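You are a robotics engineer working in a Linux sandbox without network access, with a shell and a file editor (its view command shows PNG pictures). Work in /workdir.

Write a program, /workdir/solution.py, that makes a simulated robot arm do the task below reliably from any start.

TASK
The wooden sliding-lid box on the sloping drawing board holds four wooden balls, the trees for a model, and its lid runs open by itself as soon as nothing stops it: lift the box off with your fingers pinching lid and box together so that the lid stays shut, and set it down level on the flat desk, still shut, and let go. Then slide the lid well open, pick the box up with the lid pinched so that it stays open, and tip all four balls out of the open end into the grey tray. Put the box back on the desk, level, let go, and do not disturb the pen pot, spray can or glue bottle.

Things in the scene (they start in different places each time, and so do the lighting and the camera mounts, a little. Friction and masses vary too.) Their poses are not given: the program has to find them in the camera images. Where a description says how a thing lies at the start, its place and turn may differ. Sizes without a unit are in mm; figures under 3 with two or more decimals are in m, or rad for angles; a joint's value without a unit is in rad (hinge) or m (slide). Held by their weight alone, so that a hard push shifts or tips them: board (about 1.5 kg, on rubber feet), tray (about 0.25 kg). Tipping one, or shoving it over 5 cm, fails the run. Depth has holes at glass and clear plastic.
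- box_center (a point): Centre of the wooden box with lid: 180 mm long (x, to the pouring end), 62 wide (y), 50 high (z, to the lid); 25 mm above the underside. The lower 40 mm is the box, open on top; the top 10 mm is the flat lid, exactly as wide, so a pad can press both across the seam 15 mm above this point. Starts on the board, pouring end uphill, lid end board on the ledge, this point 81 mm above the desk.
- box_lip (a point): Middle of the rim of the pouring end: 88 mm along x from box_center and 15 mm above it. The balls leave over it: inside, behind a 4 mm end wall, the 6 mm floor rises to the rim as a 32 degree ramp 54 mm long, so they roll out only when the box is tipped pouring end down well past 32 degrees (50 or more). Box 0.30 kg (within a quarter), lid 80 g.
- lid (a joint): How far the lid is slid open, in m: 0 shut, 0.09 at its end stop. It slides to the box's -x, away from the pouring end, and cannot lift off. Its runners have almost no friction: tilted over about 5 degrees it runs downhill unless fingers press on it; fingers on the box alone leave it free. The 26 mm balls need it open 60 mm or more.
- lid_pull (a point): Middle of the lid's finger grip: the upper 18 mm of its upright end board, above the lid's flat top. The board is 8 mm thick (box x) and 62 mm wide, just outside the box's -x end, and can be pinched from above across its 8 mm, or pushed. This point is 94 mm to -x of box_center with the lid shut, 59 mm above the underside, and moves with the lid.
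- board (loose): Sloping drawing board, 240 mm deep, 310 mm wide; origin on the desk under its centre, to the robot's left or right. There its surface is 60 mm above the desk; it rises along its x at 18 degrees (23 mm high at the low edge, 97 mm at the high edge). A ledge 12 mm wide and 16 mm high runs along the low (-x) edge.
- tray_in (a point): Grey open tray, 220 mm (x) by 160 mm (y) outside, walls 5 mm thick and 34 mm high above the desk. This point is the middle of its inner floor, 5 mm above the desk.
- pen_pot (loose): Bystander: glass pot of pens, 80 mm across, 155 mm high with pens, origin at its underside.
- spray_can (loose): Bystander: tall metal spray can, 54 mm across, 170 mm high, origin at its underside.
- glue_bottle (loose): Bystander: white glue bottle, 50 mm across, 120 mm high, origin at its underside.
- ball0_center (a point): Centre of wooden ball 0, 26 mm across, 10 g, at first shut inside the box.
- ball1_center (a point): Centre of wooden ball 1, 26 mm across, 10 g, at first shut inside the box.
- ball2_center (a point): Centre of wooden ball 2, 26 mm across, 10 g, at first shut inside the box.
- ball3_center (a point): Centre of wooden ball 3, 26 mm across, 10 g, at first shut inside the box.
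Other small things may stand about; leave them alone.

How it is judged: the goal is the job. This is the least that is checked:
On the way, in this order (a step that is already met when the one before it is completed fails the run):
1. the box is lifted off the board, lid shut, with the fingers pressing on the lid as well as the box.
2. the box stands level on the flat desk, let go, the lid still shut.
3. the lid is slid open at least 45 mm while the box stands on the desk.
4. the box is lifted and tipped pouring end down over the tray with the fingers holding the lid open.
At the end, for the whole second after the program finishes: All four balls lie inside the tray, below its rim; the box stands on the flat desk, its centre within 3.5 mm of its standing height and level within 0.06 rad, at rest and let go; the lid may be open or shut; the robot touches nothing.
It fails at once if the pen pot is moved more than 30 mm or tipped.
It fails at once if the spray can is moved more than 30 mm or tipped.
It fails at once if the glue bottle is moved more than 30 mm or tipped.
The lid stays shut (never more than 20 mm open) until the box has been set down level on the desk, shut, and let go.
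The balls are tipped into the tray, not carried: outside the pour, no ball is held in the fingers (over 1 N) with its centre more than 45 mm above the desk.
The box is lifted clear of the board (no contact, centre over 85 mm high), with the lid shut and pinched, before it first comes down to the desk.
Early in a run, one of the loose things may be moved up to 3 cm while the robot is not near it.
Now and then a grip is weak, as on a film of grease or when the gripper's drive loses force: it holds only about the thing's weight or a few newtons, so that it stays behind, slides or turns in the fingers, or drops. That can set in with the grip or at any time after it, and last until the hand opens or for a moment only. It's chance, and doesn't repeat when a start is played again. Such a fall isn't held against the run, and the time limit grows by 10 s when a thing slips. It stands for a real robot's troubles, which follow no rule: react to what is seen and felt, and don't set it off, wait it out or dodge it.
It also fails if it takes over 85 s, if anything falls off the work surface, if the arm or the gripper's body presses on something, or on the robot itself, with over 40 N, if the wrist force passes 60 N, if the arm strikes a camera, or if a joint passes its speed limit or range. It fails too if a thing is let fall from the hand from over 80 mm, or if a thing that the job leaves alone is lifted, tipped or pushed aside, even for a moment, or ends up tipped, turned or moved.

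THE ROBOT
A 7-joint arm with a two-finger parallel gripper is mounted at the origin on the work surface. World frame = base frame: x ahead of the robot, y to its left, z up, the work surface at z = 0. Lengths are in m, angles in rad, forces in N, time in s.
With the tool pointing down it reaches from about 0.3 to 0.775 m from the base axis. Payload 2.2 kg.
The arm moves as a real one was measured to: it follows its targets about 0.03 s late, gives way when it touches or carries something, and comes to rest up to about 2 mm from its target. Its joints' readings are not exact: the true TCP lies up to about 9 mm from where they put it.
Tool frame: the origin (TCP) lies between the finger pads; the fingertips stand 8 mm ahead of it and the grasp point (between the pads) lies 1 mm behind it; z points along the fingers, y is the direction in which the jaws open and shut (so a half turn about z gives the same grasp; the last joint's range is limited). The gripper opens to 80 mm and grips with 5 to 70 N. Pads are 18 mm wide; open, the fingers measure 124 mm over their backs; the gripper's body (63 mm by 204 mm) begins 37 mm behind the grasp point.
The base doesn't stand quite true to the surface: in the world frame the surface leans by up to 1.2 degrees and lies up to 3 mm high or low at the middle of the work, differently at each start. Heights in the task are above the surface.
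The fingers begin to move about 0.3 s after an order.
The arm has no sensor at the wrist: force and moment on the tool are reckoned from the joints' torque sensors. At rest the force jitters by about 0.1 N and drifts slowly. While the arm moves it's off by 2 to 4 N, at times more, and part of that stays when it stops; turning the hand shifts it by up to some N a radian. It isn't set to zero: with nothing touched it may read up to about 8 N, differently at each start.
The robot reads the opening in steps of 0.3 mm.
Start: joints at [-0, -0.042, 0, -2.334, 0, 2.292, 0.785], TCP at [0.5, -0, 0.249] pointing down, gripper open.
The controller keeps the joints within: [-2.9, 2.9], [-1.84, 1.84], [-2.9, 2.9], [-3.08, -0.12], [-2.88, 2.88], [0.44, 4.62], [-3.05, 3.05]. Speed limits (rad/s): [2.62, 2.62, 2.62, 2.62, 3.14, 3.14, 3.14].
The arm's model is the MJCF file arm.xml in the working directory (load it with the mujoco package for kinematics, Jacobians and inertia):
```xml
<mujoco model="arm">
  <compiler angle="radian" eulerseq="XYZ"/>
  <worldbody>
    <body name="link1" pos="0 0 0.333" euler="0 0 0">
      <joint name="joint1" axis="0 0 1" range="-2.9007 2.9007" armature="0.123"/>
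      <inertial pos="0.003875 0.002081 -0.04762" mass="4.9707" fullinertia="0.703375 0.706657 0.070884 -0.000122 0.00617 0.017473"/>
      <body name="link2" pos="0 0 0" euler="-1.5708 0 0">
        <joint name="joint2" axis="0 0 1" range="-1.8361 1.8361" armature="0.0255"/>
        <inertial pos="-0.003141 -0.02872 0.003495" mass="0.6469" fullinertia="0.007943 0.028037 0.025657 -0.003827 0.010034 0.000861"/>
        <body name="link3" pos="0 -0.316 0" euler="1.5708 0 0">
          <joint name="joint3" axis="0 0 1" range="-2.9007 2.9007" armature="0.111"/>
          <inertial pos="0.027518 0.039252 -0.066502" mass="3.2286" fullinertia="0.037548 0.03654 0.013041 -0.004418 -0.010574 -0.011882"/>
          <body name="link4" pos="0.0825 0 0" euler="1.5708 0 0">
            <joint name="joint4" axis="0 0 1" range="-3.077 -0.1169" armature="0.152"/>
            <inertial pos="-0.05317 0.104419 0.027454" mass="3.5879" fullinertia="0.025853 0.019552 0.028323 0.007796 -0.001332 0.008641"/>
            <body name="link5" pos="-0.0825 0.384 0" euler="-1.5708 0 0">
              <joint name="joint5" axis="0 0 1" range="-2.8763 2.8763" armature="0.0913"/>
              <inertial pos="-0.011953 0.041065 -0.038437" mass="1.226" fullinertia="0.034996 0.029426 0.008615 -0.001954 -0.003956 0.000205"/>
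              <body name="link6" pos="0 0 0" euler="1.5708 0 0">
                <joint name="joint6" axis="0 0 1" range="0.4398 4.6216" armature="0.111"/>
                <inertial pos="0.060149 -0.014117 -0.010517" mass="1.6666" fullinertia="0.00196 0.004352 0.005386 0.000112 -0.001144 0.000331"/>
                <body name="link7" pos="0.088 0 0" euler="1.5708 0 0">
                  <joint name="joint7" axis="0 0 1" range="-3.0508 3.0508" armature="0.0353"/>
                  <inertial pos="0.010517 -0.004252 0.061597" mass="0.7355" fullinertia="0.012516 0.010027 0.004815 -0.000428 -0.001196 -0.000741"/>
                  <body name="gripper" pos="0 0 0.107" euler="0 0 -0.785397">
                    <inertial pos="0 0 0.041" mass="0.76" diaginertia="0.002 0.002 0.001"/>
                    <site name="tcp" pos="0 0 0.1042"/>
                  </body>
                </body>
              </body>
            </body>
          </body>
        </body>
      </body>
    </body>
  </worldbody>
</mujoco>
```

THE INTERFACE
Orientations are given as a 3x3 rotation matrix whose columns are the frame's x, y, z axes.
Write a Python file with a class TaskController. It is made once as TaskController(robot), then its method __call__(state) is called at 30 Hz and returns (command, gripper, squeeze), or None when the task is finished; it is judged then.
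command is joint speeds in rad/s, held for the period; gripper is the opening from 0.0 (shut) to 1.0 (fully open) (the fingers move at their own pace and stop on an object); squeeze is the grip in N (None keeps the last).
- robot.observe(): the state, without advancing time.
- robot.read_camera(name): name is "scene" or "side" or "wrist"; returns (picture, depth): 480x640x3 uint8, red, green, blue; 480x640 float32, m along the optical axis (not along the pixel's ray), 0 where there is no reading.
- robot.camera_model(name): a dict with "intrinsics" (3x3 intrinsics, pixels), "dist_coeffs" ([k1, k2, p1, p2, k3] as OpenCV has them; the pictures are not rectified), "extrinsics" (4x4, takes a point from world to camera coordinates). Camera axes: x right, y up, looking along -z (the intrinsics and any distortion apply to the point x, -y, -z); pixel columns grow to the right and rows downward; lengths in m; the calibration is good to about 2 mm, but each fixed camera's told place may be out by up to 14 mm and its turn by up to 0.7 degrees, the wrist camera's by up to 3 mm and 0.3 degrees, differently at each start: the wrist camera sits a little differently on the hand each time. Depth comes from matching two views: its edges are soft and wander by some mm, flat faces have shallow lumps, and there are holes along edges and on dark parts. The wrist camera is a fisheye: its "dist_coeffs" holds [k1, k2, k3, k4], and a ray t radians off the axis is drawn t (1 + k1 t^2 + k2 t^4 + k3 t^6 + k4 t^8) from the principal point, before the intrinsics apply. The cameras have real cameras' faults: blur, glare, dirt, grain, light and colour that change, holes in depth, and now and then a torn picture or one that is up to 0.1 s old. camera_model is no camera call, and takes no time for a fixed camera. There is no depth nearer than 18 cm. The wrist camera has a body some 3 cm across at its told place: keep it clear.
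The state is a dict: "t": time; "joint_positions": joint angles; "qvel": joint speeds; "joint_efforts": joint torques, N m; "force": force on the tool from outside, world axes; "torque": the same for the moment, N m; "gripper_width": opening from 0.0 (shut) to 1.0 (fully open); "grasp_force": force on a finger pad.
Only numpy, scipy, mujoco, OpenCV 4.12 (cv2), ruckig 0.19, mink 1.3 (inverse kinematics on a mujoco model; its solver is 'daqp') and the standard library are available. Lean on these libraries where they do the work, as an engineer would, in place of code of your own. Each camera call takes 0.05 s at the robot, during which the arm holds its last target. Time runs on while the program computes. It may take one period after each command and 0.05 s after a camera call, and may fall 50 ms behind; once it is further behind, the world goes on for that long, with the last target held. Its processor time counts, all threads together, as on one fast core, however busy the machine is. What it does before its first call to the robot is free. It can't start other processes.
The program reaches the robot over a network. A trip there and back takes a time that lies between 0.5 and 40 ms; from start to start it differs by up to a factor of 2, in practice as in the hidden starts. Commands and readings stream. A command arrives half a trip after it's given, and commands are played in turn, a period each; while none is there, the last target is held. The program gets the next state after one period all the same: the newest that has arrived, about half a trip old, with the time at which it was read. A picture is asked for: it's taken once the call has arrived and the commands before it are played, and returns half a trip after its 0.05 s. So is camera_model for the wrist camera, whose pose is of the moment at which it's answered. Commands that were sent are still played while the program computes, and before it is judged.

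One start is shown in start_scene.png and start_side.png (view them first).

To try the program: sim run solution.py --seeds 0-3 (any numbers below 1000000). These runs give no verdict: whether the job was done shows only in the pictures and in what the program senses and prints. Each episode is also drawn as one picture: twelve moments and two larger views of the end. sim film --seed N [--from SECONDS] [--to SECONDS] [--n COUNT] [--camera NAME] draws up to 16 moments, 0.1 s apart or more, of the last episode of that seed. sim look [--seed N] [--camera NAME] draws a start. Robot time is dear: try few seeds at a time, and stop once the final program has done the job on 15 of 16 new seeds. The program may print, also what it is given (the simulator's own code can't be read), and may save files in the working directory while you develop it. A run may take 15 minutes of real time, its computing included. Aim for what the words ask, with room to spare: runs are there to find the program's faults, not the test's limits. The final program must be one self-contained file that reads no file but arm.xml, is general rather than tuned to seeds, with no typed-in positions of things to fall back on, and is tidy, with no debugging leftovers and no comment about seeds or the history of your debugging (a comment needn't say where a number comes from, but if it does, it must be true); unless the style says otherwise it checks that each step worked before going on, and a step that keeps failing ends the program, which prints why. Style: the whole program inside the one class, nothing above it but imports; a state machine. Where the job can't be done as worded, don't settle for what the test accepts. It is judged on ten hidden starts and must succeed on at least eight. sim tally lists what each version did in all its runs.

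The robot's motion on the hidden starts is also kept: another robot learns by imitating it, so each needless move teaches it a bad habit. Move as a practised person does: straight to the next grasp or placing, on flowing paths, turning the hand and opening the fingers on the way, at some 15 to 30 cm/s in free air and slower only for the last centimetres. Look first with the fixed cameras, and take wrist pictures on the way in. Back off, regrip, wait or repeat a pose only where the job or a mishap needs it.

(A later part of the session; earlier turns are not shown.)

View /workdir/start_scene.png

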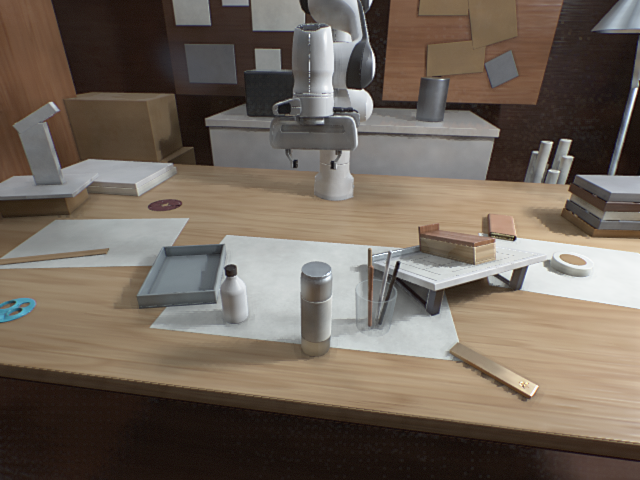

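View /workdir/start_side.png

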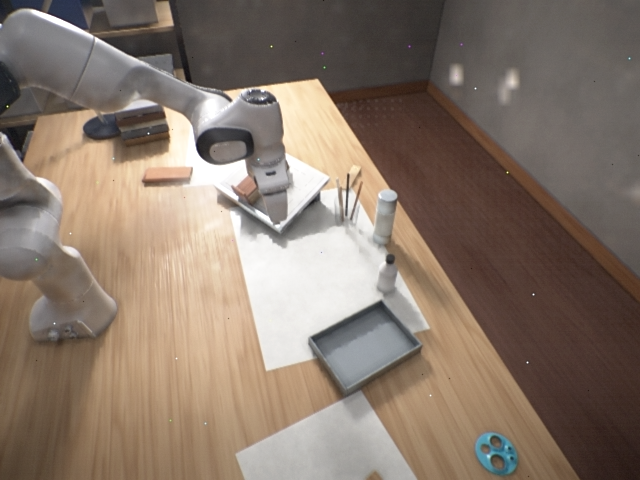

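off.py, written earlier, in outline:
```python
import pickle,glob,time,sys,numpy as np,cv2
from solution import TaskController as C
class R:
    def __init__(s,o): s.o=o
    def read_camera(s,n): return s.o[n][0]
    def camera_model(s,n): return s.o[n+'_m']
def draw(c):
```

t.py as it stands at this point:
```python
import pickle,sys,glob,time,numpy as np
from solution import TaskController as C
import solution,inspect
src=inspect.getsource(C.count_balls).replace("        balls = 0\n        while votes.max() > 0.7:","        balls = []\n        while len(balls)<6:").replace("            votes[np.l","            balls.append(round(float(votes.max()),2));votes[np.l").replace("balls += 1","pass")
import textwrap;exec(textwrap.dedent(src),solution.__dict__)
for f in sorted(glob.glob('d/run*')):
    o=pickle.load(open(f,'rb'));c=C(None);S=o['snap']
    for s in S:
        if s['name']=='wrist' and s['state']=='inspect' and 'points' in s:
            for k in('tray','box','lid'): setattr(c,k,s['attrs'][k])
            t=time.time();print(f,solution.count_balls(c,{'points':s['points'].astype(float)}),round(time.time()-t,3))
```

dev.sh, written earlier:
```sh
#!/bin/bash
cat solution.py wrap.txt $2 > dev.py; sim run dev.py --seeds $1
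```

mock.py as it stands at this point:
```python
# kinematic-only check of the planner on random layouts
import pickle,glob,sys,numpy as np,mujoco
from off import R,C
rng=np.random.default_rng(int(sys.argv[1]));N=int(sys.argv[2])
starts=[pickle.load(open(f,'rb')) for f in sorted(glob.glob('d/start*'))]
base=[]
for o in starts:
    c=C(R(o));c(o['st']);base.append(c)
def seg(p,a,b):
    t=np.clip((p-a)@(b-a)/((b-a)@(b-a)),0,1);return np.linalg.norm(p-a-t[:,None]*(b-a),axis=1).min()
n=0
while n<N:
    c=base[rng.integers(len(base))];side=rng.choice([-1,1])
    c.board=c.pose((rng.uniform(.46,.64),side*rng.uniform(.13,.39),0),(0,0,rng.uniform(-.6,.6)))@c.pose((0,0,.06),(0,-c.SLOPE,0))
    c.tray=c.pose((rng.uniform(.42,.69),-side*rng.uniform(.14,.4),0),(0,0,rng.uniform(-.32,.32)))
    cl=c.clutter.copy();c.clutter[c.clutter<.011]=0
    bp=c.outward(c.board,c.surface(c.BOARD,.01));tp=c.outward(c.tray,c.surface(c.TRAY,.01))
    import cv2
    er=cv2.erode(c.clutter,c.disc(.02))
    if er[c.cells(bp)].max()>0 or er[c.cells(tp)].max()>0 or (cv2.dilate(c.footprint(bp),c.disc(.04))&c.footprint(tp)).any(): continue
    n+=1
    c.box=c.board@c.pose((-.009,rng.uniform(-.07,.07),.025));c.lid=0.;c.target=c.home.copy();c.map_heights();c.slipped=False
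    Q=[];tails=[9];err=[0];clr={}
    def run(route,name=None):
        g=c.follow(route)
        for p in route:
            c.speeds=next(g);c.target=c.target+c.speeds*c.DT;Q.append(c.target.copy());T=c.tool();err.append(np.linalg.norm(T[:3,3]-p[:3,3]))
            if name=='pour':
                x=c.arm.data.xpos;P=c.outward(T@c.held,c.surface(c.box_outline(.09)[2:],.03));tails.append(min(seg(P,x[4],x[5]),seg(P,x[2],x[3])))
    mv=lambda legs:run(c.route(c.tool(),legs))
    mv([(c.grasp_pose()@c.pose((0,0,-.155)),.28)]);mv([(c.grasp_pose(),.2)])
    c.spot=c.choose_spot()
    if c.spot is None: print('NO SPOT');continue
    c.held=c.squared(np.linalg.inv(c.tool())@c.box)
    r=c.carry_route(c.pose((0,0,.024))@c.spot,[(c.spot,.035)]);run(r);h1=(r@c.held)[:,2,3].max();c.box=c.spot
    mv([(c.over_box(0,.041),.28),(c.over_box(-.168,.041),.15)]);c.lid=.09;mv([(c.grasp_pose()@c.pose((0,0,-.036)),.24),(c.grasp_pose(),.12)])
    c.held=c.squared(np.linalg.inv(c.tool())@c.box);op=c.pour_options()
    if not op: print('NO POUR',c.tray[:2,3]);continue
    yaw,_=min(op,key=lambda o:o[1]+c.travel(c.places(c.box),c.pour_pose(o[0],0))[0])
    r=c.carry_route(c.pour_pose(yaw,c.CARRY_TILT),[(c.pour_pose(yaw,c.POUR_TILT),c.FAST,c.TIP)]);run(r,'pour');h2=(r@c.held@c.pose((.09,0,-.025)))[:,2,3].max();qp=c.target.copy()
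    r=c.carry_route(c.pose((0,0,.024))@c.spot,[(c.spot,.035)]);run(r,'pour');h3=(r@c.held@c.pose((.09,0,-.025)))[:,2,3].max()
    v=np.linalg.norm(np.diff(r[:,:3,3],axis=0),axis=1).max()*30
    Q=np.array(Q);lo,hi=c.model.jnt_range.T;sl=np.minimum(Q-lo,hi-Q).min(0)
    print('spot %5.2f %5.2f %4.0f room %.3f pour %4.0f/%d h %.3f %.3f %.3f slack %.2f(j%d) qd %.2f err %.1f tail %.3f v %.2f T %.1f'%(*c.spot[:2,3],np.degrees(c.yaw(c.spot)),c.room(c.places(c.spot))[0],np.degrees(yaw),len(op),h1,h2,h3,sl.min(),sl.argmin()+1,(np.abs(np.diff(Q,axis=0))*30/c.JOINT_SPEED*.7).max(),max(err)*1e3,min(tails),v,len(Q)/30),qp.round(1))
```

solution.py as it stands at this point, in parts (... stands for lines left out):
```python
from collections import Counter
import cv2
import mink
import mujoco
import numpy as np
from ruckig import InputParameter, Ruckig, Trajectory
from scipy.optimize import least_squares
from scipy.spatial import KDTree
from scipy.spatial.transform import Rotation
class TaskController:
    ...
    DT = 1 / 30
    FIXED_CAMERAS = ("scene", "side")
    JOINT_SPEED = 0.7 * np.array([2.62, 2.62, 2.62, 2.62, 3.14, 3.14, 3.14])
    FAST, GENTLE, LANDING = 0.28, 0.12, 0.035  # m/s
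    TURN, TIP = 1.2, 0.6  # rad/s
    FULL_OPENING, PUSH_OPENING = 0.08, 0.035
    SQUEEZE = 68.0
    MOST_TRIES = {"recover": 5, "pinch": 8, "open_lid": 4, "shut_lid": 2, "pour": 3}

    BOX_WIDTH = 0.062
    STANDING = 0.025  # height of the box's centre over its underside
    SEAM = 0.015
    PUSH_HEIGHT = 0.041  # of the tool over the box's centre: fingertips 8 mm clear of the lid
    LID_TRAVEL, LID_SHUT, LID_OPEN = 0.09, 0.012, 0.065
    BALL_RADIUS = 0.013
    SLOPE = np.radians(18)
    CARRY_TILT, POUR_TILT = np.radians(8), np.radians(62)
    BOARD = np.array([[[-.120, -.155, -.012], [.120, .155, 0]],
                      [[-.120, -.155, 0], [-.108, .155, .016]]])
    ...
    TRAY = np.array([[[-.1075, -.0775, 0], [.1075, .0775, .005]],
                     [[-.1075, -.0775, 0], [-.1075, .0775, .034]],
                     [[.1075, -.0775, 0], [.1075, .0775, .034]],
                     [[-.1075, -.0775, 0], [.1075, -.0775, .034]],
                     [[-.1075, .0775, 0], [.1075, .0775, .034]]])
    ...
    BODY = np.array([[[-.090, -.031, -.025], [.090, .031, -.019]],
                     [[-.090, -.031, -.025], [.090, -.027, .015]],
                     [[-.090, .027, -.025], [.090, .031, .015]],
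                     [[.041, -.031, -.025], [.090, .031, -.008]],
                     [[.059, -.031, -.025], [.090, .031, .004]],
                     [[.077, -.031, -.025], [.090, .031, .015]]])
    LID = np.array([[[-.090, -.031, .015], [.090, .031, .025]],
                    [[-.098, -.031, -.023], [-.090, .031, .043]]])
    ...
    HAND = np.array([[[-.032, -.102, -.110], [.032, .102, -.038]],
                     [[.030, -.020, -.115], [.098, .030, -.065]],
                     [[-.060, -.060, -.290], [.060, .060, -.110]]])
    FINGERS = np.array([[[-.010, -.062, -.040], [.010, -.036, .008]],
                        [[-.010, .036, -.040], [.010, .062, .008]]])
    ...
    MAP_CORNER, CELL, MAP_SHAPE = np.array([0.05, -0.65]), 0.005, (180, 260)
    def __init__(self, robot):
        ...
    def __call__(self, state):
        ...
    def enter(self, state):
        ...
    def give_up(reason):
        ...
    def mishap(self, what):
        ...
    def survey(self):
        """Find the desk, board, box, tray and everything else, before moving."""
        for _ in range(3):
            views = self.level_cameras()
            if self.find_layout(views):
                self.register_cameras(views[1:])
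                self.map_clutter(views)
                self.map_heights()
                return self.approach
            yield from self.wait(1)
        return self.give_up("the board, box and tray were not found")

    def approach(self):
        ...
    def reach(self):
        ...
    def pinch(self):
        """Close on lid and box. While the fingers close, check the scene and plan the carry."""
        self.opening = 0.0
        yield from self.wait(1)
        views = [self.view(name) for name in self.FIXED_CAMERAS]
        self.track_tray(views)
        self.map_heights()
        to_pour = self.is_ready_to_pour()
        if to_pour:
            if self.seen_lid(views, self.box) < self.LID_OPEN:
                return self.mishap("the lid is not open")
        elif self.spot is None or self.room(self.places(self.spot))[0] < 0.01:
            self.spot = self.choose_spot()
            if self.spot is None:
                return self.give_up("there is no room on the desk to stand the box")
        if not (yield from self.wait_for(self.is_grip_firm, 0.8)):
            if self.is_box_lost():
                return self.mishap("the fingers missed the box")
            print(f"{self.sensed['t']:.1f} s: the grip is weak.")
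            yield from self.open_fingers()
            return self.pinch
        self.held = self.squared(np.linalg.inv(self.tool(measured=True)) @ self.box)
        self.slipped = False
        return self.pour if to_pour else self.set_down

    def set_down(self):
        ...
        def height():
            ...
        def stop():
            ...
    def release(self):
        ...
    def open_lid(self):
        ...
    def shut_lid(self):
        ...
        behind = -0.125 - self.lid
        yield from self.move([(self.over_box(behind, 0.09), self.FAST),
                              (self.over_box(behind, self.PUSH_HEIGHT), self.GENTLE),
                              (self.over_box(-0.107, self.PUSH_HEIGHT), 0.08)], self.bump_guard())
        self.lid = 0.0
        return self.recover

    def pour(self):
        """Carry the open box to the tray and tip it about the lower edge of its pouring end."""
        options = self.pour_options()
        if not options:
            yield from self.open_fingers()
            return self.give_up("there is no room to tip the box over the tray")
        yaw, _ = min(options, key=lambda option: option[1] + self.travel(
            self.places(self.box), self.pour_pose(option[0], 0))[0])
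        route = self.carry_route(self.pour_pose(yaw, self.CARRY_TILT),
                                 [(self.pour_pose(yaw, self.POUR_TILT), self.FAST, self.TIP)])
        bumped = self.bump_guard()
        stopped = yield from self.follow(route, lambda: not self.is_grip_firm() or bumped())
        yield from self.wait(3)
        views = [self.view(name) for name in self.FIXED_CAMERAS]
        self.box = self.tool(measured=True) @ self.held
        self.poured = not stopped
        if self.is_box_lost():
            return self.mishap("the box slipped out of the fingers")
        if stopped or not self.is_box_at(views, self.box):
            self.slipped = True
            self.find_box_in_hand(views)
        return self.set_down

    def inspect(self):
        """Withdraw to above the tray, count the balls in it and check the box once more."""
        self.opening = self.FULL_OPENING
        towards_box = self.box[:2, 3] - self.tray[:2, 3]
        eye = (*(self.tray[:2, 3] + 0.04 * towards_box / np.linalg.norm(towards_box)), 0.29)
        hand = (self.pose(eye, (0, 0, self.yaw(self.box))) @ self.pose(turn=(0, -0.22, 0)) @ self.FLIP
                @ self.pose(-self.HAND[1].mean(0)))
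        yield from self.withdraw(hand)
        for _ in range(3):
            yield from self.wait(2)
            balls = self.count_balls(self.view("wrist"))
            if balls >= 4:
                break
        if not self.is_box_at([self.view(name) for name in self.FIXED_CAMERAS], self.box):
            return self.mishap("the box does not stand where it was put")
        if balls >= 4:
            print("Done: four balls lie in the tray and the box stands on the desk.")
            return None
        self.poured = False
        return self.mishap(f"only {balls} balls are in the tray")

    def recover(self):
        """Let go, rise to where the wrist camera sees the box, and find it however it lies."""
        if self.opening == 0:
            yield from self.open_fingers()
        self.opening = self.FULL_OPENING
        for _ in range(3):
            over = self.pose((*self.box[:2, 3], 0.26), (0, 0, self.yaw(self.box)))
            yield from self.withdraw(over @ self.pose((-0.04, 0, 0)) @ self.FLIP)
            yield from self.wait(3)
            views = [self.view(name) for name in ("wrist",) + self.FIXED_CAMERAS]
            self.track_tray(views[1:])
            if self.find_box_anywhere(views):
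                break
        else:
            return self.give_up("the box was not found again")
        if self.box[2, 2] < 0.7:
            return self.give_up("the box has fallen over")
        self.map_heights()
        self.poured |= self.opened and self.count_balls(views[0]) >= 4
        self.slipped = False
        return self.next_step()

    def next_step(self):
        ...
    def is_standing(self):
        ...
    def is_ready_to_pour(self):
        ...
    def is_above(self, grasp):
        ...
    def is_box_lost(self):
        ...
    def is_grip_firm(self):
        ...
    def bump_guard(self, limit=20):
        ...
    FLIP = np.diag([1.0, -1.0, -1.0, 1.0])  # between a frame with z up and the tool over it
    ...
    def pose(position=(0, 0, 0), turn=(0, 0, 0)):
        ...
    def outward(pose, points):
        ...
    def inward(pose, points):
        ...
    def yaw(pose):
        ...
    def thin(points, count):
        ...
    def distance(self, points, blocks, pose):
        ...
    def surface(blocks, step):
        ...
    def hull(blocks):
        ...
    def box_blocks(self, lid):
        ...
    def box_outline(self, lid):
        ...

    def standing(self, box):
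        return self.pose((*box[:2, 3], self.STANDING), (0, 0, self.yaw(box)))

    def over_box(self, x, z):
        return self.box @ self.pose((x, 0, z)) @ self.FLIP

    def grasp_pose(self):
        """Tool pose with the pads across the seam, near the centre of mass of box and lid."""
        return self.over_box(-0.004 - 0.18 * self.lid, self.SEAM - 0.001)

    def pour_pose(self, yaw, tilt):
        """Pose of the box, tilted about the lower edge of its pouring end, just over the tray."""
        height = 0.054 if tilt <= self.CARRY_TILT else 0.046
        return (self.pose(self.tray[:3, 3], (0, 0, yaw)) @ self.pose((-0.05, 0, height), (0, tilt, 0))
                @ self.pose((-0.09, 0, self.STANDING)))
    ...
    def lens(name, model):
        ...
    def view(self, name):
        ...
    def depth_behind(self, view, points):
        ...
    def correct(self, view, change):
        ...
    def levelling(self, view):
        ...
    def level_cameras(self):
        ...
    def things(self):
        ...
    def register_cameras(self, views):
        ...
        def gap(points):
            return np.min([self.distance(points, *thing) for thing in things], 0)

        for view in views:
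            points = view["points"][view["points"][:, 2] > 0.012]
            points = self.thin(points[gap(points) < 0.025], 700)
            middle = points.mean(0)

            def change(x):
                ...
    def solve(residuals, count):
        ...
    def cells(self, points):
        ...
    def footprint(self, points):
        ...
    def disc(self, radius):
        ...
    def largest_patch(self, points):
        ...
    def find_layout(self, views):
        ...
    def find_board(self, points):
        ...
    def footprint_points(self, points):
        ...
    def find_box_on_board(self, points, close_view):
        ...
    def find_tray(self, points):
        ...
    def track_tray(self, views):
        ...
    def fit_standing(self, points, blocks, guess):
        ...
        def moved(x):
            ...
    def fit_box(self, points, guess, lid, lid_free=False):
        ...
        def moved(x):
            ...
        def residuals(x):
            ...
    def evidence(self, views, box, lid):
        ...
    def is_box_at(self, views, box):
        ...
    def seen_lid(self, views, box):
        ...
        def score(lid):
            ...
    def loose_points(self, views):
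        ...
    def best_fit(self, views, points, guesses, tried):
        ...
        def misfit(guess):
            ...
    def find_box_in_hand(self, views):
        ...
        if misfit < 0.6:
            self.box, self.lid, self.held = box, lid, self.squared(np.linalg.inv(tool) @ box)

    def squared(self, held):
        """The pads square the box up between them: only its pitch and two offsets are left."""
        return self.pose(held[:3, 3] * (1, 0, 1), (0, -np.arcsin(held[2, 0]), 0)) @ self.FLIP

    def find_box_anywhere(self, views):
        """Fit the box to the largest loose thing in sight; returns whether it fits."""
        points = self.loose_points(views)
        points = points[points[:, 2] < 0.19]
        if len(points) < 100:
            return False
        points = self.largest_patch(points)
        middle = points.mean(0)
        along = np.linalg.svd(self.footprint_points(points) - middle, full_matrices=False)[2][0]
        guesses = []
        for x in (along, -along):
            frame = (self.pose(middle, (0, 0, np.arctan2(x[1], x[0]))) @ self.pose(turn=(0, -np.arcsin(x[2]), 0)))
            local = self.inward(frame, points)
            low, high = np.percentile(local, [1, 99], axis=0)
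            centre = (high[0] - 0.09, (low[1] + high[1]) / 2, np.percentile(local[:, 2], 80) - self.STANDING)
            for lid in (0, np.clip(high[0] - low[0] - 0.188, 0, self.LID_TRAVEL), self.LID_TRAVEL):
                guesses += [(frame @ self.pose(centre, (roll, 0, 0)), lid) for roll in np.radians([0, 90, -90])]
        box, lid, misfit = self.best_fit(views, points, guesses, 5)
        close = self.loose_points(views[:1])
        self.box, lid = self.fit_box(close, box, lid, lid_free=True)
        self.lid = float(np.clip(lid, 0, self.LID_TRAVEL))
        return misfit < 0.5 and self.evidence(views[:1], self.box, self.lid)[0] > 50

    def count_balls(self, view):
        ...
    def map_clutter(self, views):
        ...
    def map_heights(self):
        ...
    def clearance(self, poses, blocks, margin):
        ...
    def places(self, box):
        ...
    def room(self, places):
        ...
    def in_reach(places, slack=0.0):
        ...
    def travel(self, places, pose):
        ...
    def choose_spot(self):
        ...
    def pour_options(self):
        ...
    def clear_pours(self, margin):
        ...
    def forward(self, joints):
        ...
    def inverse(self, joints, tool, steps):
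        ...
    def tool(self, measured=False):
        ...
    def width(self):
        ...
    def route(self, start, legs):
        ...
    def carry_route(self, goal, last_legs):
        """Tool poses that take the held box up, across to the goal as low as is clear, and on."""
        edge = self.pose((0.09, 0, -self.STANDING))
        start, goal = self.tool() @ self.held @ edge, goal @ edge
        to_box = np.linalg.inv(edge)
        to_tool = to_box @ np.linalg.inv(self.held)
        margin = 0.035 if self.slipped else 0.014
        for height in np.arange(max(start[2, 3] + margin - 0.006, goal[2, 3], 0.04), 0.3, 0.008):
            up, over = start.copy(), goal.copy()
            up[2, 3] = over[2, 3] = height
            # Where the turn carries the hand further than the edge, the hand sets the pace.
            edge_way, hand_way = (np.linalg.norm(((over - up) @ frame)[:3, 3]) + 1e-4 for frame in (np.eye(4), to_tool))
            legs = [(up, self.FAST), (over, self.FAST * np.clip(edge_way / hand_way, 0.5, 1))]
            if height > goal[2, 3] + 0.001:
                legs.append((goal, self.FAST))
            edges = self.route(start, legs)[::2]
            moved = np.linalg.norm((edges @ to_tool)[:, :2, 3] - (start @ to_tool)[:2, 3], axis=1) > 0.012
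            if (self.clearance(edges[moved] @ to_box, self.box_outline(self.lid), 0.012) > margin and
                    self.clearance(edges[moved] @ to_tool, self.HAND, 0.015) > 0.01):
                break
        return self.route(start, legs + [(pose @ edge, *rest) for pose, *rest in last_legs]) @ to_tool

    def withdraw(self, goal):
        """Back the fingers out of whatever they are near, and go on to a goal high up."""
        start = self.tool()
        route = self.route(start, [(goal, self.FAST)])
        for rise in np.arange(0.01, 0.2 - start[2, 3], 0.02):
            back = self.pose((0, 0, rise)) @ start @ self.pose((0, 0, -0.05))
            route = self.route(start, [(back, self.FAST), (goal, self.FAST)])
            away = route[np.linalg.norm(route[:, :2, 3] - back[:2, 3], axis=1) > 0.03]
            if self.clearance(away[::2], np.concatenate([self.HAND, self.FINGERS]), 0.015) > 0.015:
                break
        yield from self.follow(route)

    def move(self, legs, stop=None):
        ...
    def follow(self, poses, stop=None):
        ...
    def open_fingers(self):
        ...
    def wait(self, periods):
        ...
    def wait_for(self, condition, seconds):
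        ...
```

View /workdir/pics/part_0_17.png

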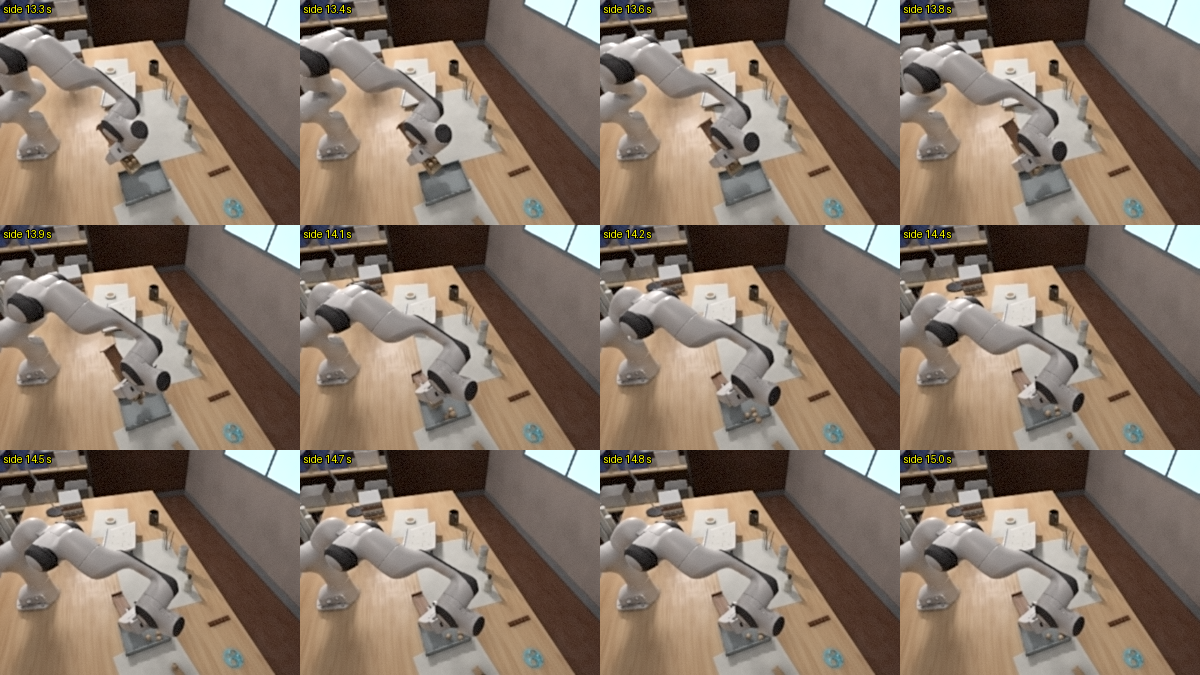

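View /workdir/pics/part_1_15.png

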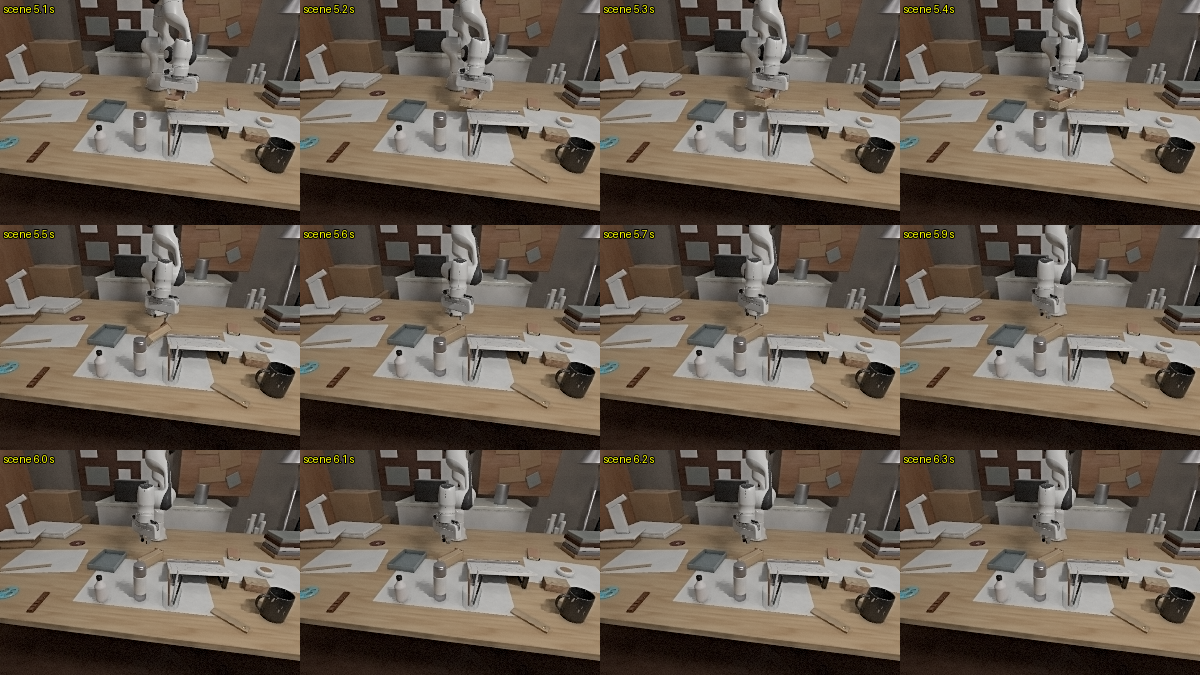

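```bash
cd /workdir; wc -l solution.py; cat > t.py <<'E'
from off import *
def xs(c,P):
    L=c.inward(c.box,P);im=np.full((300,1100,3),255,np.uint8)
    a=L[(abs(L[:,0]-.02)<.012)&(abs(L[:,1])<.06)];b=L[(abs(L[:,1])<.015)&(abs(L[:,0]+.05)<.17)]
    for p in a: cv2.circle(im,(int(150+p[1]*2500),int(150-p[2]*2500)),1,(200,0,0))
    for p in b: cv2.circle(im,(int(800+p[0]*2200),int(150-p[2]*2200)),1,(200,0,0))
    for lo,hi in c.box_blocks(c.lid):
        cv2.rectangle(im,(int(150+lo[1]*2500),int(150-lo[2]*2500)),(int(150+hi[1]*2500),int(150-hi[2]*2500)),(0,0,255))
        cv2.rectangle(im,(int(800+lo[0]*2200),int(150-lo[2]*2200)),(int(800+hi[0]*2200),int(150-hi[2]*2200)),(0,0,255))
    return im
t=[]
for k,st in [('0.0660','recover'),('0.0585','inspect'),('0.0653','inspect')]:
    o=pickle.load(open(f'd/run_{k}.pkl','rb'));i=[i for i,s in enumerate(o['snap']) if s['state']==st and s['name']=='wrist'][0];s=o['snap'][i]
    c=C(None);a=o['snap'][i+3 if st=='recover' else i]['attrs'];c.box=a['box'];c.lid=a['lid'];t.append(xs(c,s['points']))
cv2.imwrite('m.png',np.vstack(t))
E
python t.py
```

View /workdir/m.png

```text
1001 solution.py
```

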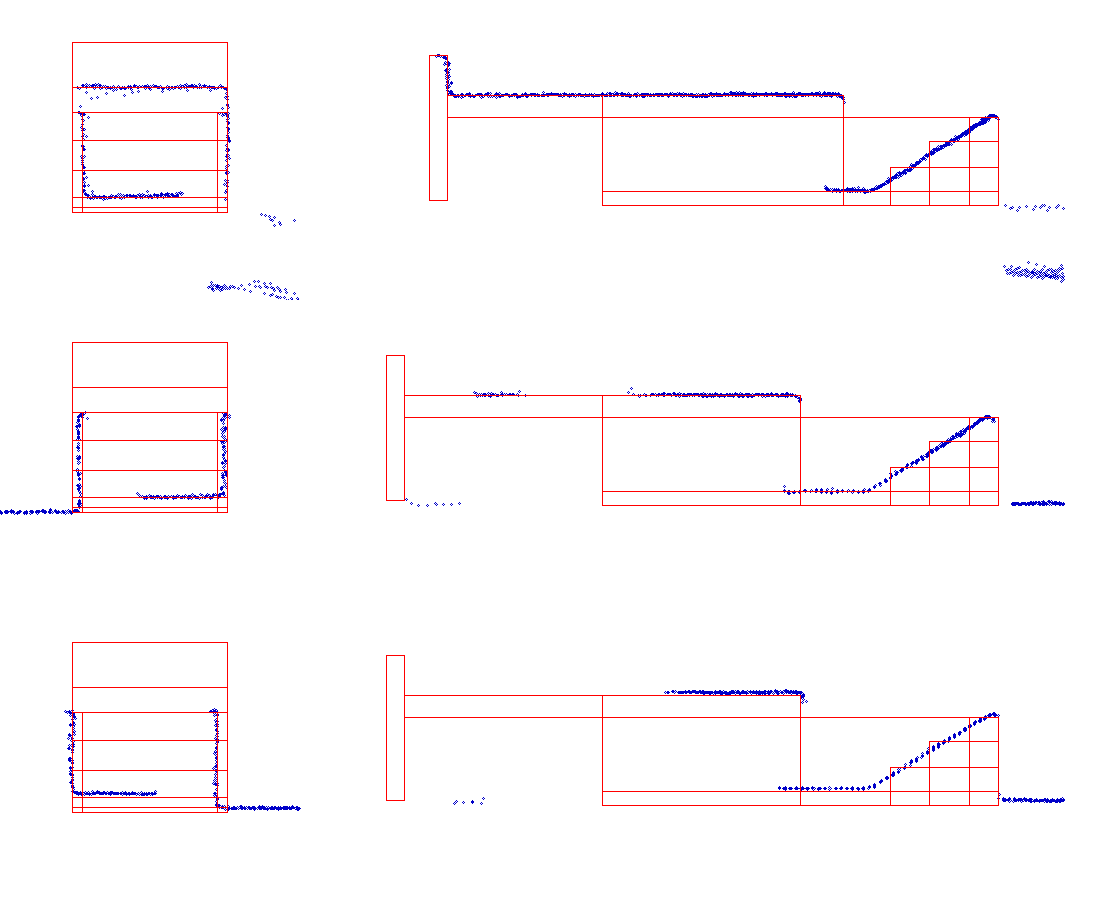

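```bash
cd /workdir; cat > e3.py <<'E'
exec(open('ed.py').read())
rep('''"shut_lid": 2, "pour": 3}''','''"shut_lid": 2, "stand_up": 2}''')
rep('''        self.poured = False
        return self.mishap(f"only {balls} balls are in the tray")
''','''        if self.tries["inspect"] > 1:
            return self.give_up(f"only {balls} balls are in the tray, and pouring again has not helped")
        self.poured = False
        return self.mishap(f"only {balls} balls are in the tray")
''')
rep('''        if self.box[2, 2] < 0.7:
            return self.give_up("the box has fallen over")
        self.map_heights()
''','''        self.map_heights()
        if abs(self.box[2, 1]) > 0.8:
            return self.stand_up
        if self.box[2, 2] < 0.7:
            return self.give_up("the box lies so that it cannot be gripped")
''')
rep('''    def pour(self):
''','''    def stand_up(self):
        """Roll a box that has fallen on its side back over its lower edge, pushing high on the lid."""
        self.opening = 0.015
        upper = np.sign(self.box[2, 1])
        edge = self.box @ self.pose((self.grasp_place(), -upper * self.BOX_WIDTH / 2, -self.STANDING))
        back = self.box[:3, 2]
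        heading = (np.arctan2(back[1], back[0]) + np.pi / 2) % np.pi - np.pi / 2
        arc = []
        for roll in np.radians([0, 20, 40, 58]):
            touch = self.outward(edge @ self.pose(turn=(-upper * roll, 0, 0)), np.array([0, upper * 0.05, 0.05]))
            arc.append(self.pose(touch + 0.01 * back + (0, 0, 0.008), (0, 0, heading)) @ self.FLIP)
        if self.clearance(np.array(arc), self.HAND, 0.015) < 0.005:
            return self.give_up("the box lies on its side with no room to stand it up")
        beside = self.pose(0.015 * back) @ arc[0]
        yield from self.move([(self.pose((0, 0, 0.05)) @ beside, self.FAST), (beside, self.GENTLE)]
                             + [(pose, 0.08) for pose in arc], self.bump_guard())
        return self.recover

    def pour(self):
''')
rep('''    def grasp_pose(self):
        """Tool pose with the pads across the seam, near the centre of mass of box and lid."""
        return self.over_box(-0.004 - 0.18 * self.lid, self.SEAM - 0.001)
''','''    def grasp_place(self):
        """About the centre of mass along the box; the lid covers it at any opening."""
        return -0.004 - 0.18 * self.lid

    def grasp_pose(self):
        """Tool pose with the middle of the pads on the seam."""
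        return self.over_box(self.grasp_place(), self.SEAM - 0.001)
''')
between("        middle = points.mean(0)\n        along =","        box, lid, misfit = self.best_fit(views, points, guesses, 5)",'''        top, up = self.top_face(points)
        cells = self.footprint_points(points)
        along = np.linalg.svd(cells - cells.mean(0), full_matrices=False)[2][0]
        across = np.cross(up, along) / np.linalg.norm(np.cross(up, along))
        guesses = []
        for y in (across, -across):
            frame = self.pose(top)
            frame[:3, :3] = np.c_[np.cross(y, up), y, up]
            low, high = np.percentile(self.inward(frame, points), [1, 99], axis=0)
            for lid in (0, np.clip(high[0] - low[0] - 0.188, 0, self.LID_TRAVEL), self.LID_TRAVEL):
                for roll, depth in ((0, 0.025), (np.pi / 2, 0.031), (-np.pi / 2, 0.031)):
                    centre = (high[0] - 0.09, (low[1] + high[1]) / 2, -depth)
                    guesses.append((frame @ self.pose(centre, (roll, 0, 0)), lid))
''')
rep('''    def find_box_anywhere(self''','''    def top_face(self, points):
        """A point on, and the normal of, the upward plane that holds most of the points."""
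        points = self.thin(points, 1500)
        a, b, c = points[np.random.default_rng(0).integers(len(points), size=(3, 400))]
        normals = np.cross(b - a, c - a)
        normals *= np.sign(normals[:, 2:]) / (np.linalg.norm(normals, axis=1, keepdims=True) + 1e-12)
        votes = (np.abs(points @ normals.T - (a * normals).sum(1)) < 0.002).sum(0)
        best = np.argmax(votes * (normals[:, 2] > 0.7))
        return a[best], normals[best]

    def find_box_anywhere(self''')
between('''        """Tool poses that take the held box up''',"    def withdraw",'''        """Tool poses that take the held box up, across to the goal as low as is clear, and on.

        The legs are those of the lower edge of the pouring end, about which the box is tipped.
        """
        edge = self.pose((0.09, 0, -self.STANDING))
        start, goal = self.tool() @ self.held @ edge, goal @ edge
        to_box = np.linalg.inv(edge)
        to_tool = to_box @ np.linalg.inv(self.held)
        turn = Rotation.from_matrix(goal[:3, :3] @ start[:3, :3].T).as_rotvec()
        gap = 0.035 if self.slipped else 0.014
        # Where the turn carries the hand further than the edge, the hand sets the pace.
        edge_way, hand_way = (np.linalg.norm(((goal - start) @ frame)[:3, 3]) + 1e-4 for frame in (np.eye(4), to_tool))
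        speed = self.FAST * np.clip(edge_way / hand_way, 0.5, 1)

        def legs(height, share):
            """Up to the height, level for this share of the way, and down to the goal."""
            up, over = start.copy(), self.pose(turn=share * turn) @ start
            over[:2, 3] = start[:2, 3] + share * (goal[:2, 3] - start[:2, 3])
            up[2, 3] = over[2, 3] = height
            across = [(over, speed)] if height > goal[2, 3] + 0.001 else []
            return [(up, self.FAST)] + across + [(goal, speed)]

        def is_clear(trial, margin):
            edges = self.route(start, trial)[::2]
            edges = edges[np.linalg.norm(((edges - start) @ to_tool)[:, :2, 3], axis=1) > 0.012]
            return (self.clearance(edges @ to_box, self.box_outline(self.lid), margin) > gap and
                    self.clearance(edges @ to_tool, self.HAND, margin) > 0.01)

        heights = np.arange(max(start[2, 3] + gap - 0.006, goal[2, 3], 0.04), 0.3, 0.008)
        height = next((h for h in heights if is_clear(legs(h, 1), 0.012)), 0.3)
        share = next((s for s in (0.4, 0.55, 0.7) if not self.slipped and is_clear(legs(height, s), 0.018)), 1)
        return self.route(start, legs(height, share) + [(pose @ edge, *rest) for pose, *rest in last_legs]) @ to_tool

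''')
open('solution.py','w').write(s)
w=open('wrap.txt').read()
w=w.replace(",points=v['points'].astype('f4')",",points=v['points'][v['points'][:,2]>0.004].astype('f4')").replace("depth=v['depth']","depth=v['depth'].astype('f2') if len(s.snap)<26 else None").replace("[4][0],","[4][0] if n=='wrist' else None,").replace(",'clutter')",")")
open('wrap.txt','w').write(w)
E
python e3.py
python - <<'E'
s=open('mock.py').read()
s=s.replace("""        g=c.follow(route)
        for p in route:
            c.speeds=next(g);c.target=c.target+c.speeds*c.DT;Q.append(c.target.copy());T=c.tool();err.append(np.linalg.norm(T[:3,3]-p[:3,3]))""","""        for c.speeds in c.follow(route):
            c.target=c.target+c.speeds*c.DT;Q.append(c.target.copy());T=c.tool();err.append(np.linalg.norm(T[:3,3]-route[:,:3,3],axis=1).min())""")
s=s.replace("h1=(r@c.held)[:,2,3].max()","h1=(r@c.held)[:,2,3].max();prof=((r@c.held)[::6,2,3]*1e3).astype(int),(np.linalg.norm(np.diff(r[:,:3,3],axis=0),axis=1)[::4]*3000).astype(int)").replace("qp.round(1))","*prof)")
open('mock.py','w').write(s)
E
OMP_NUM_THREADS=1 python mock.py 0 14 | cut -c1-250
```

```text
spot  0.54 -0.18   45 room 0.042 pour   60/3 h 0.146 0.054 0.054 slack 0.55(j4) qd 0.70 err 4.7 tail 0.212 v 0.29 T 14.6 [ 81  90 114 122 126 131 136 141 145 139 106  68  46  39  32  25] [ 0  8 12  9 15 25 29 29 29 29 29 29 27 19 18 19 18 11  5  3  3
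spot  0.60 -0.22   -0 room 0.040 pour   60/2 h 0.127 0.054 0.054 slack 0.41(j4) qd 0.62 err 0.1 tail 0.196 v 0.24 T 15.5 [ 81  90 109 114 117 120 123 126 122 108  90  73  57  47  40  33  26] [ 0  7 10  8 17 26 28 28 28 28 28 27 27 27 27 27 27 26 18  
spot  0.30 -0.24   30 room 0.055 pour   30/8 h 0.122 0.054 0.054 slack 0.21(j4) qd 0.64 err 0.0 tail 0.167 v 0.27 T 14.0 [ 81  90 109 114 117 121 121 111  98  84  70  57  49  41  34  27] [ 0  7 10  8 17 26 28 28 28 27 27 27 27 27 27 27 25 16  7  3  3
spot  0.54 -0.04   -0 room 0.040 pour  -60/7 h 0.138 0.054 0.054 slack 0.28(j4) qd 0.45 err 0.0 tail 0.136 v 0.16 T 15.0 [ 81  90 110 115 119 123 128 132 136 133 101  62  44  37  30  25] [ 0  7 10  8 17 27 28 28 28 28 28 28 28 22 18 21 17  9  3  3  3
spot  0.40  0.16  -30 room 0.040 pour  -30/3 h 0.130 0.054 0.054 slack 0.21(j4) qd 0.70 err 3.8 tail 0.159 v 0.25 T 14.0 [ 81  90 109 115 118 122 127 130 120  94  66  49  40  33  26] [ 0  7 10  9 20 29 29 29 28 28 28 25 24 24 24 20 10  4  3  3  3  2]
spot  0.26 -0.36   60 room 0.041 pour   60/8 h 0.129 0.070 0.070 slack 0.27(j4) qd 0.64 err 0.0 tail 0.153 v 0.29 T 16.4 [ 81  89 104 108 114 120 126 126  96  60  44  37  30  25] [ 0  7  8  8 17 24 24 24 23 22 17 16 20 16  8  3  3  3  3  1]
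spot  0.50  0.10   30 room 0.042 pour   90/8 h 0.130 0.054 0.054 slack 0.23(j4) qd 0.41 err 0.0 tail 0.168 v 0.22 T 14.6 [ 81  90 109 115 118 122 127 129 117  88  60  46  39  32  25] [ 0  7 10  7 15 24 25 25 26 26 25 24 24 25 24 15  7  3  3  3  3  1]
spot  0.48  0.04   45 room 0.074 pour   90/8 h 0.125 0.054 0.054 slack 0.26(j4) qd 0.45 err 0.0 tail 0.175 v 0.24 T 14.1 [ 81  90 110 115 119 124 120 100  74  55  44  37  30  25] [ 0  7 10  7 15 24 26 26 25 24 25 25 24 16  8  3  3  3  3  2]
spot  0.50  0.04   45 room 0.082 pour   90/8 h 0.126 0.054 0.054 slack 0.33(j4) qd 0.42 err 0.0 tail 0.162 v 0.28 T 15.0 [ 81  90 109 114 118 122 125 120 101  80  60  48  40  33  26] [ 0  7 10  7 15 24 26 26 26 26 25 26 26 26 26 19  9  4  3  3  3  2 
spot  0.42  0.06   60 room 0.042 pour   60/9 h 0.126 0.054 0.054 slack 0.19(j4) qd 0.60 err 0.0 tail 0.126 v 0.24 T 14.0 [ 81  90 109 115 118 123 125 115  94  71  54  44  37  30  25] [ 0  7 10  7 14 23 24 25 25 24 24 25 25 25 21 12  5  3  3  3  3  0]
spot  0.50 -0.04   15 room 0.037 pour   60/5 h 0.130 0.054 0.054 slack 0.21(j4) qd 0.48 err 0.0 tail 0.157 v 0.19 T 14.3 [ 81  89 104 107 112 118 123 128 124  92  57  43  36  29  25] [ 0  7  8  7 15 21 22 21 21 21 21 18 15 19 18 11  4  3  3  3  3  0]
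spot  0.50 -0.04  -30 room 0.040 pour  -60/9 h 0.146 0.054 0.054 slack 0.24(j4) qd 0.49 err 0.0 tail 0.130 v 0.20 T 14.8 [ 81  91 117 130 133 137 141 145 138 110  76  53  42  35  28  25] [ 0  8 14 11 13 23 28 28 28 28 28 26 25 26 27 23 14  6  3  3  3
spot  0.46  0.00   45 room 0.052 pour   90/9 h 0.122 0.054 0.054 slack 0.24(j4) qd 0.38 err 0.0 tail 0.188 v 0.19 T 14.6 [ 81  90 109 114 117 121 118 106  91  76  61  51  43  36  29  25] [ 0  7 10  7 12 20 21 21 20 20 21 21 21 22 22 20 12  5  3  3  3
spot  0.54 -0.10   15 room 0.046 pour   30/4 h 0.129 0.054 0.054 slack 0.37(j4) qd 0.70 err 0.5 tail 0.176 v 0.29 T 13.8 [ 81  89 104 108 114 120 125 128 104  65  45  38  31  25] [ 0  7  8  9 21 28 28 28 28 28 25 18 19 18 10  4  3  3  3  2]
```

```bash
cd /workdir; cat > e4.py <<'E'
exec(open('ed.py').read())
rep('''            edges = edges[np.linalg.norm(((edges - start) @ to_tool)[:, :2, 3], axis=1) > 0.012]
''','''            for end in (start, goal):
                edges = edges[np.linalg.norm(((edges - end) @ to_tool)[:, :2, 3], axis=1) > 0.012]
''')
open('solution.py','w').write(s)
E
python e4.py; for p in B:15 G:18 F:19 E:20; do ./dev.sh ${p#*:} inj_${p%:*}.txt | grep -v 'printed\|^1 run'; done
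```

```text
seed 15: ran (32.55 s, 0.79 s of it while the program computed)
  peaks (forces smoothed over 0.04 s; joint_speed as a share of its limit): {'wrist_N': 10.1, 'joint_speed': 0.42}
    0.00 approach [0.526 0.301 0.08 ] [  4. -18.  -0.] 0.000 w80.1 f0  [ 0.445 -0.26 ]
    2.03 reach [0.524 0.302 0.08 ] [  4. -18.  -0.] 0.000 w80.1 f0  
    3.31 pinch [0.524 0.302 0.08 ] [  4. -18.  -0.] 0.000 w80.1 f0  
    3.87 set_down [0.524 0.302 0.08 ] [  4. -18.  -0.] 0.000 w61.2 f68  
       INJECT 5.0667
    5.9 s: the box slipped out of the fingers.
    5.90 recover [ 0.461 -0.007  0.075] [-41.  -2.   0.] 0.000 w51.4 f0  
        fit [0.44  0.008 0.029] [ 87. -27. -27.] 0.0 0.06
    8.20 stand_up [0.441 0.008 0.029] [-34.   0.  90.] 0.000 w80.1 f0  
    12.12 recover [0.441 0.008 0.029] [-34.   0.  90.] 0.000 w15.0 f0  
        fit [0.47  0.051 0.023] [  0.  -0. -27.] 0.002 0.07
    14.43 reach [0.47  0.05  0.025] [-26.   0.   0.] 0.002 w80.1 f0  
    16.42 pinch [0.47  0.05  0.025] [-26.   0.   0.] 0.002 w80.1 f1  
    16.98 set_down [0.47  0.05  0.025] [-26.   0.   0.] 0.002 w61.2 f68  
    19.04 release [ 0.46  -0.04   0.025] [-45.   0.   0.] 0.002 w61.2 f68 h -0.4 
    19.47 open_lid [ 0.46  -0.04   0.025] [-45.   0.   0.] 0.002 w67.9 f0  
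    22.53 pinch [ 0.46  -0.04   0.025] [-45.   0.   0.] 0.090 w80.1 f0  
    23.09 pour [ 0.46  -0.04   0.025] [-45.   0.   0.] 0.090 w61.2 f68  [ 0.466 -0.245]
    26.26 set_down [ 0.466 -0.175  0.135] [-89.  62.   1.] 0.090 w61.2 f68  
    29.05 release [ 0.459 -0.04   0.025] [-45.   0.   0.] 0.090 w61.2 f68 h 0.1 
    29.48 inspect [ 0.459 -0.04   0.025] [-45.   0.   0.] 0.090 w67.9 f0  
    Done: four balls lie in the tray and the box stands on the desk.
    31.04 None [ 0.459 -0.04   0.025] [-45.   0.   0.] 0.090 w80.1 f0  
    key 0.0432
seed 15 drawn, picture: /workdir/pics/film_31_15.png
seed 18: ran (30.66 s, 0.9 s of it while the program computed)
  peaks (forces smoothed over 0.04 s; joint_speed as a share of its limit): {'wrist_N': 11.3, 'joint_speed': 0.73}
    0.00 approach [ 0.443 -0.387  0.08 ] [-40. -18.  -1.] 0.000 w80.1 f0  [0.498 0.326]
    2.29 reach [ 0.446 -0.381  0.076] [-40. -18.   1.] 0.000 w80.1 f0  
    3.65 pinch [ 0.446 -0.381  0.076] [-40. -18.   1.] 0.000 w80.1 f0  
    4.22 set_down [ 0.446 -0.381  0.076] [-40. -18.   1.] 0.000 w61.2 f68  
       INJECT 4.6833
    5.5 s: the box slipped out of the fingers.
    5.55 recover [ 0.42  -0.236  0.109] [ 2. -9. -3.] 0.000 w47.9 f0  
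        fit [ 0.32  -0.278  0.043] [ 72. -22.  -4.] 0.09 1.09
        fit [ 0.33  -0.241  0.041] [ -3. -13. -10.] 0.0 0.11
    10.07 reach [ 0.332 -0.239  0.041] [-10. -13.  -1.] 0.000 w80.1 f0  
    12.89 pinch [ 0.332 -0.239  0.041] [-10. -13.  -1.] 0.000 w80.1 f0  
    13.46 set_down [ 0.332 -0.239  0.041] [-10. -13.  -1.] 0.000 w61.2 f68  
    15.89 release [ 0.439 -0.08   0.025] [45.  0.  0.] 0.000 w61.2 f68 h -2.0 
    16.32 open_lid [ 0.439 -0.08   0.025] [45.  0.  0.] 0.000 w68.3 f0  
    19.42 pinch [ 0.439 -0.08   0.025] [45.  0.  0.] 0.090 w80.1 f0  
    19.98 pour [ 0.439 -0.08   0.025] [45.  0.  0.] 0.090 w61.2 f68  [0.502 0.353]
        at pour True [159, 42]
    23.62 set_down [0.468 0.294 0.133] [60. 62.  0.] 0.090 w61.2 f68  
    26.34 release [ 0.439 -0.079  0.025] [45.  0.  0.] 0.090 w61.2 f68 h 1.7 
    26.77 inspect [ 0.439 -0.079  0.025] [45.  0.  0.] 0.090 w68.9 f0  
    Done: four balls lie in the tray and the box stands on the desk.
    29.14 None [ 0.439 -0.079  0.025] [45.  0.  0.] 0.090 w80.1 f0  
    key 0.0725
seed 18 drawn, picture: /workdir/pics/film_32_18.png
seed 19: ran (20.67 s, 0.72 s of it while the program computed)
  peaks (forces smoothed over 0.04 s; joint_speed as a share of its limit): {'wrist_N': 12.76, 'joint_speed': 0.7}
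    0.00 approach [ 0.547 -0.19   0.081] [-33. -18.   0.] 0.000 w80.1 f0  [0.531 0.193]
    1.61 reach [ 0.549 -0.185  0.079] [-34. -18.   0.] 0.000 w80.1 f0  
    2.98 pinch [ 0.549 -0.185  0.079] [-34. -18.   0.] 0.000 w80.1 f0  
    3.54 set_down [ 0.549 -0.185  0.079] [-34. -18.   0.] 0.000 w61.2 f68  
    6.31 release [ 0.379 -0.04   0.025] [60.  0.  0.] 0.000 w61.2 f68 h -0.7 
    6.73 open_lid [ 0.379 -0.04   0.025] [60.  0.  0.] 0.000 w68.9 f0  
    9.83 pinch [ 0.379 -0.04   0.025] [60.  0.  0.] 0.090 w80.1 f0  
    10.38 pour [ 0.379 -0.04   0.025] [60.  0.  0.] 0.090 w61.2 f68  [0.549 0.205]
    13.42 set_down [0.515 0.145 0.134] [60. 62.  0.] 0.090 w61.2 f68  
       INJECT 13.9417
    14.9 s: the box slipped out of the fingers.
    14.88 recover [ 0.397 -0.018  0.077] [60. 12. -0.] 0.090 w40.5 f0  
        fit [0.457 0.027 0.023] [ 0.  0. 64.] 0.035 0.07
    17.21 inspect [0.457 0.026 0.025] [64.  0.  0.] 0.035 w80.1 f0  
    Done: four balls lie in the tray and the box stands on the desk.
    19.17 None [0.457 0.026 0.025] [64.  0.  0.] 0.035 w80.1 f0  
    key 0.0639
seed 19 drawn, picture: /workdir/pics/film_33_19.png
seed 20: ran (23.02 s, 0.88 s of it while the program computed)
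  peaks (forces smoothed over 0.04 s; joint_speed as a share of its limit): {'wrist_N': 11.34, 'joint_speed': 0.45}
    0.00 approach [ 0.514 -0.34   0.08 ] [ 10. -18.   0.] 0.000 w80.1 f0  [0.425 0.247]
    2.28 reach [ 0.515 -0.338  0.078] [ 10. -18.   0.] 0.000 w80.1 f0  
    3.65 pinch [ 0.515 -0.338  0.078] [ 10. -18.   0.] 0.000 w80.1 f0  
    4.20 set_down [ 0.515 -0.338  0.078] [ 10. -18.   0.] 0.000 w61.2 f52  
    7.10 release [ 0.438 -0.     0.025] [60.  0.  0.] 0.000 w61.2 f68 h -1.1 
    7.53 open_lid [ 0.438 -0.     0.025] [60.  0.  0.] 0.000 w68.9 f0  
    10.63 pinch [ 0.438 -0.     0.025] [60.  0.  0.] 0.090 w80.1 f0  
    11.18 pour [ 0.438 -0.     0.025] [60.  0.  0.] 0.090 w61.2 f50  [0.425 0.225]
       INJECT 11.4833
        at pour False [57, 50]
        fit [0.424 0.165 0.132] [-21.  25.  87.] 0.09 0.29
    14.15 set_down [0.424 0.165 0.132] [90. 29.  3.] 0.090 w61.6 f5  
    17.57 release [0.437 0.    0.025] [60.  0.  0.] 0.090 w61.6 f5 h -1.7 
    18.0 s: the box has shifted in the fingers.
    18.00 recover [0.437 0.    0.025] [60.  0.  0.] 0.090 w68.9 f0  
        fit [0.437 0.    0.023] [-0.  0. 60.] 0.087 0.08
    19.60 inspect [ 0.437 -0.     0.025] [61.  0.  0.] 0.088 w80.1 f0  
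    Done: four balls lie in the tray and the box stands on the desk.
    21.51 None [ 0.437 -0.     0.025] [61.  0.  0.] 0.088 w80.1 f0  
    key 0.0452
seed 20 drawn, picture: /workdir/pics/film_34_20.png
```

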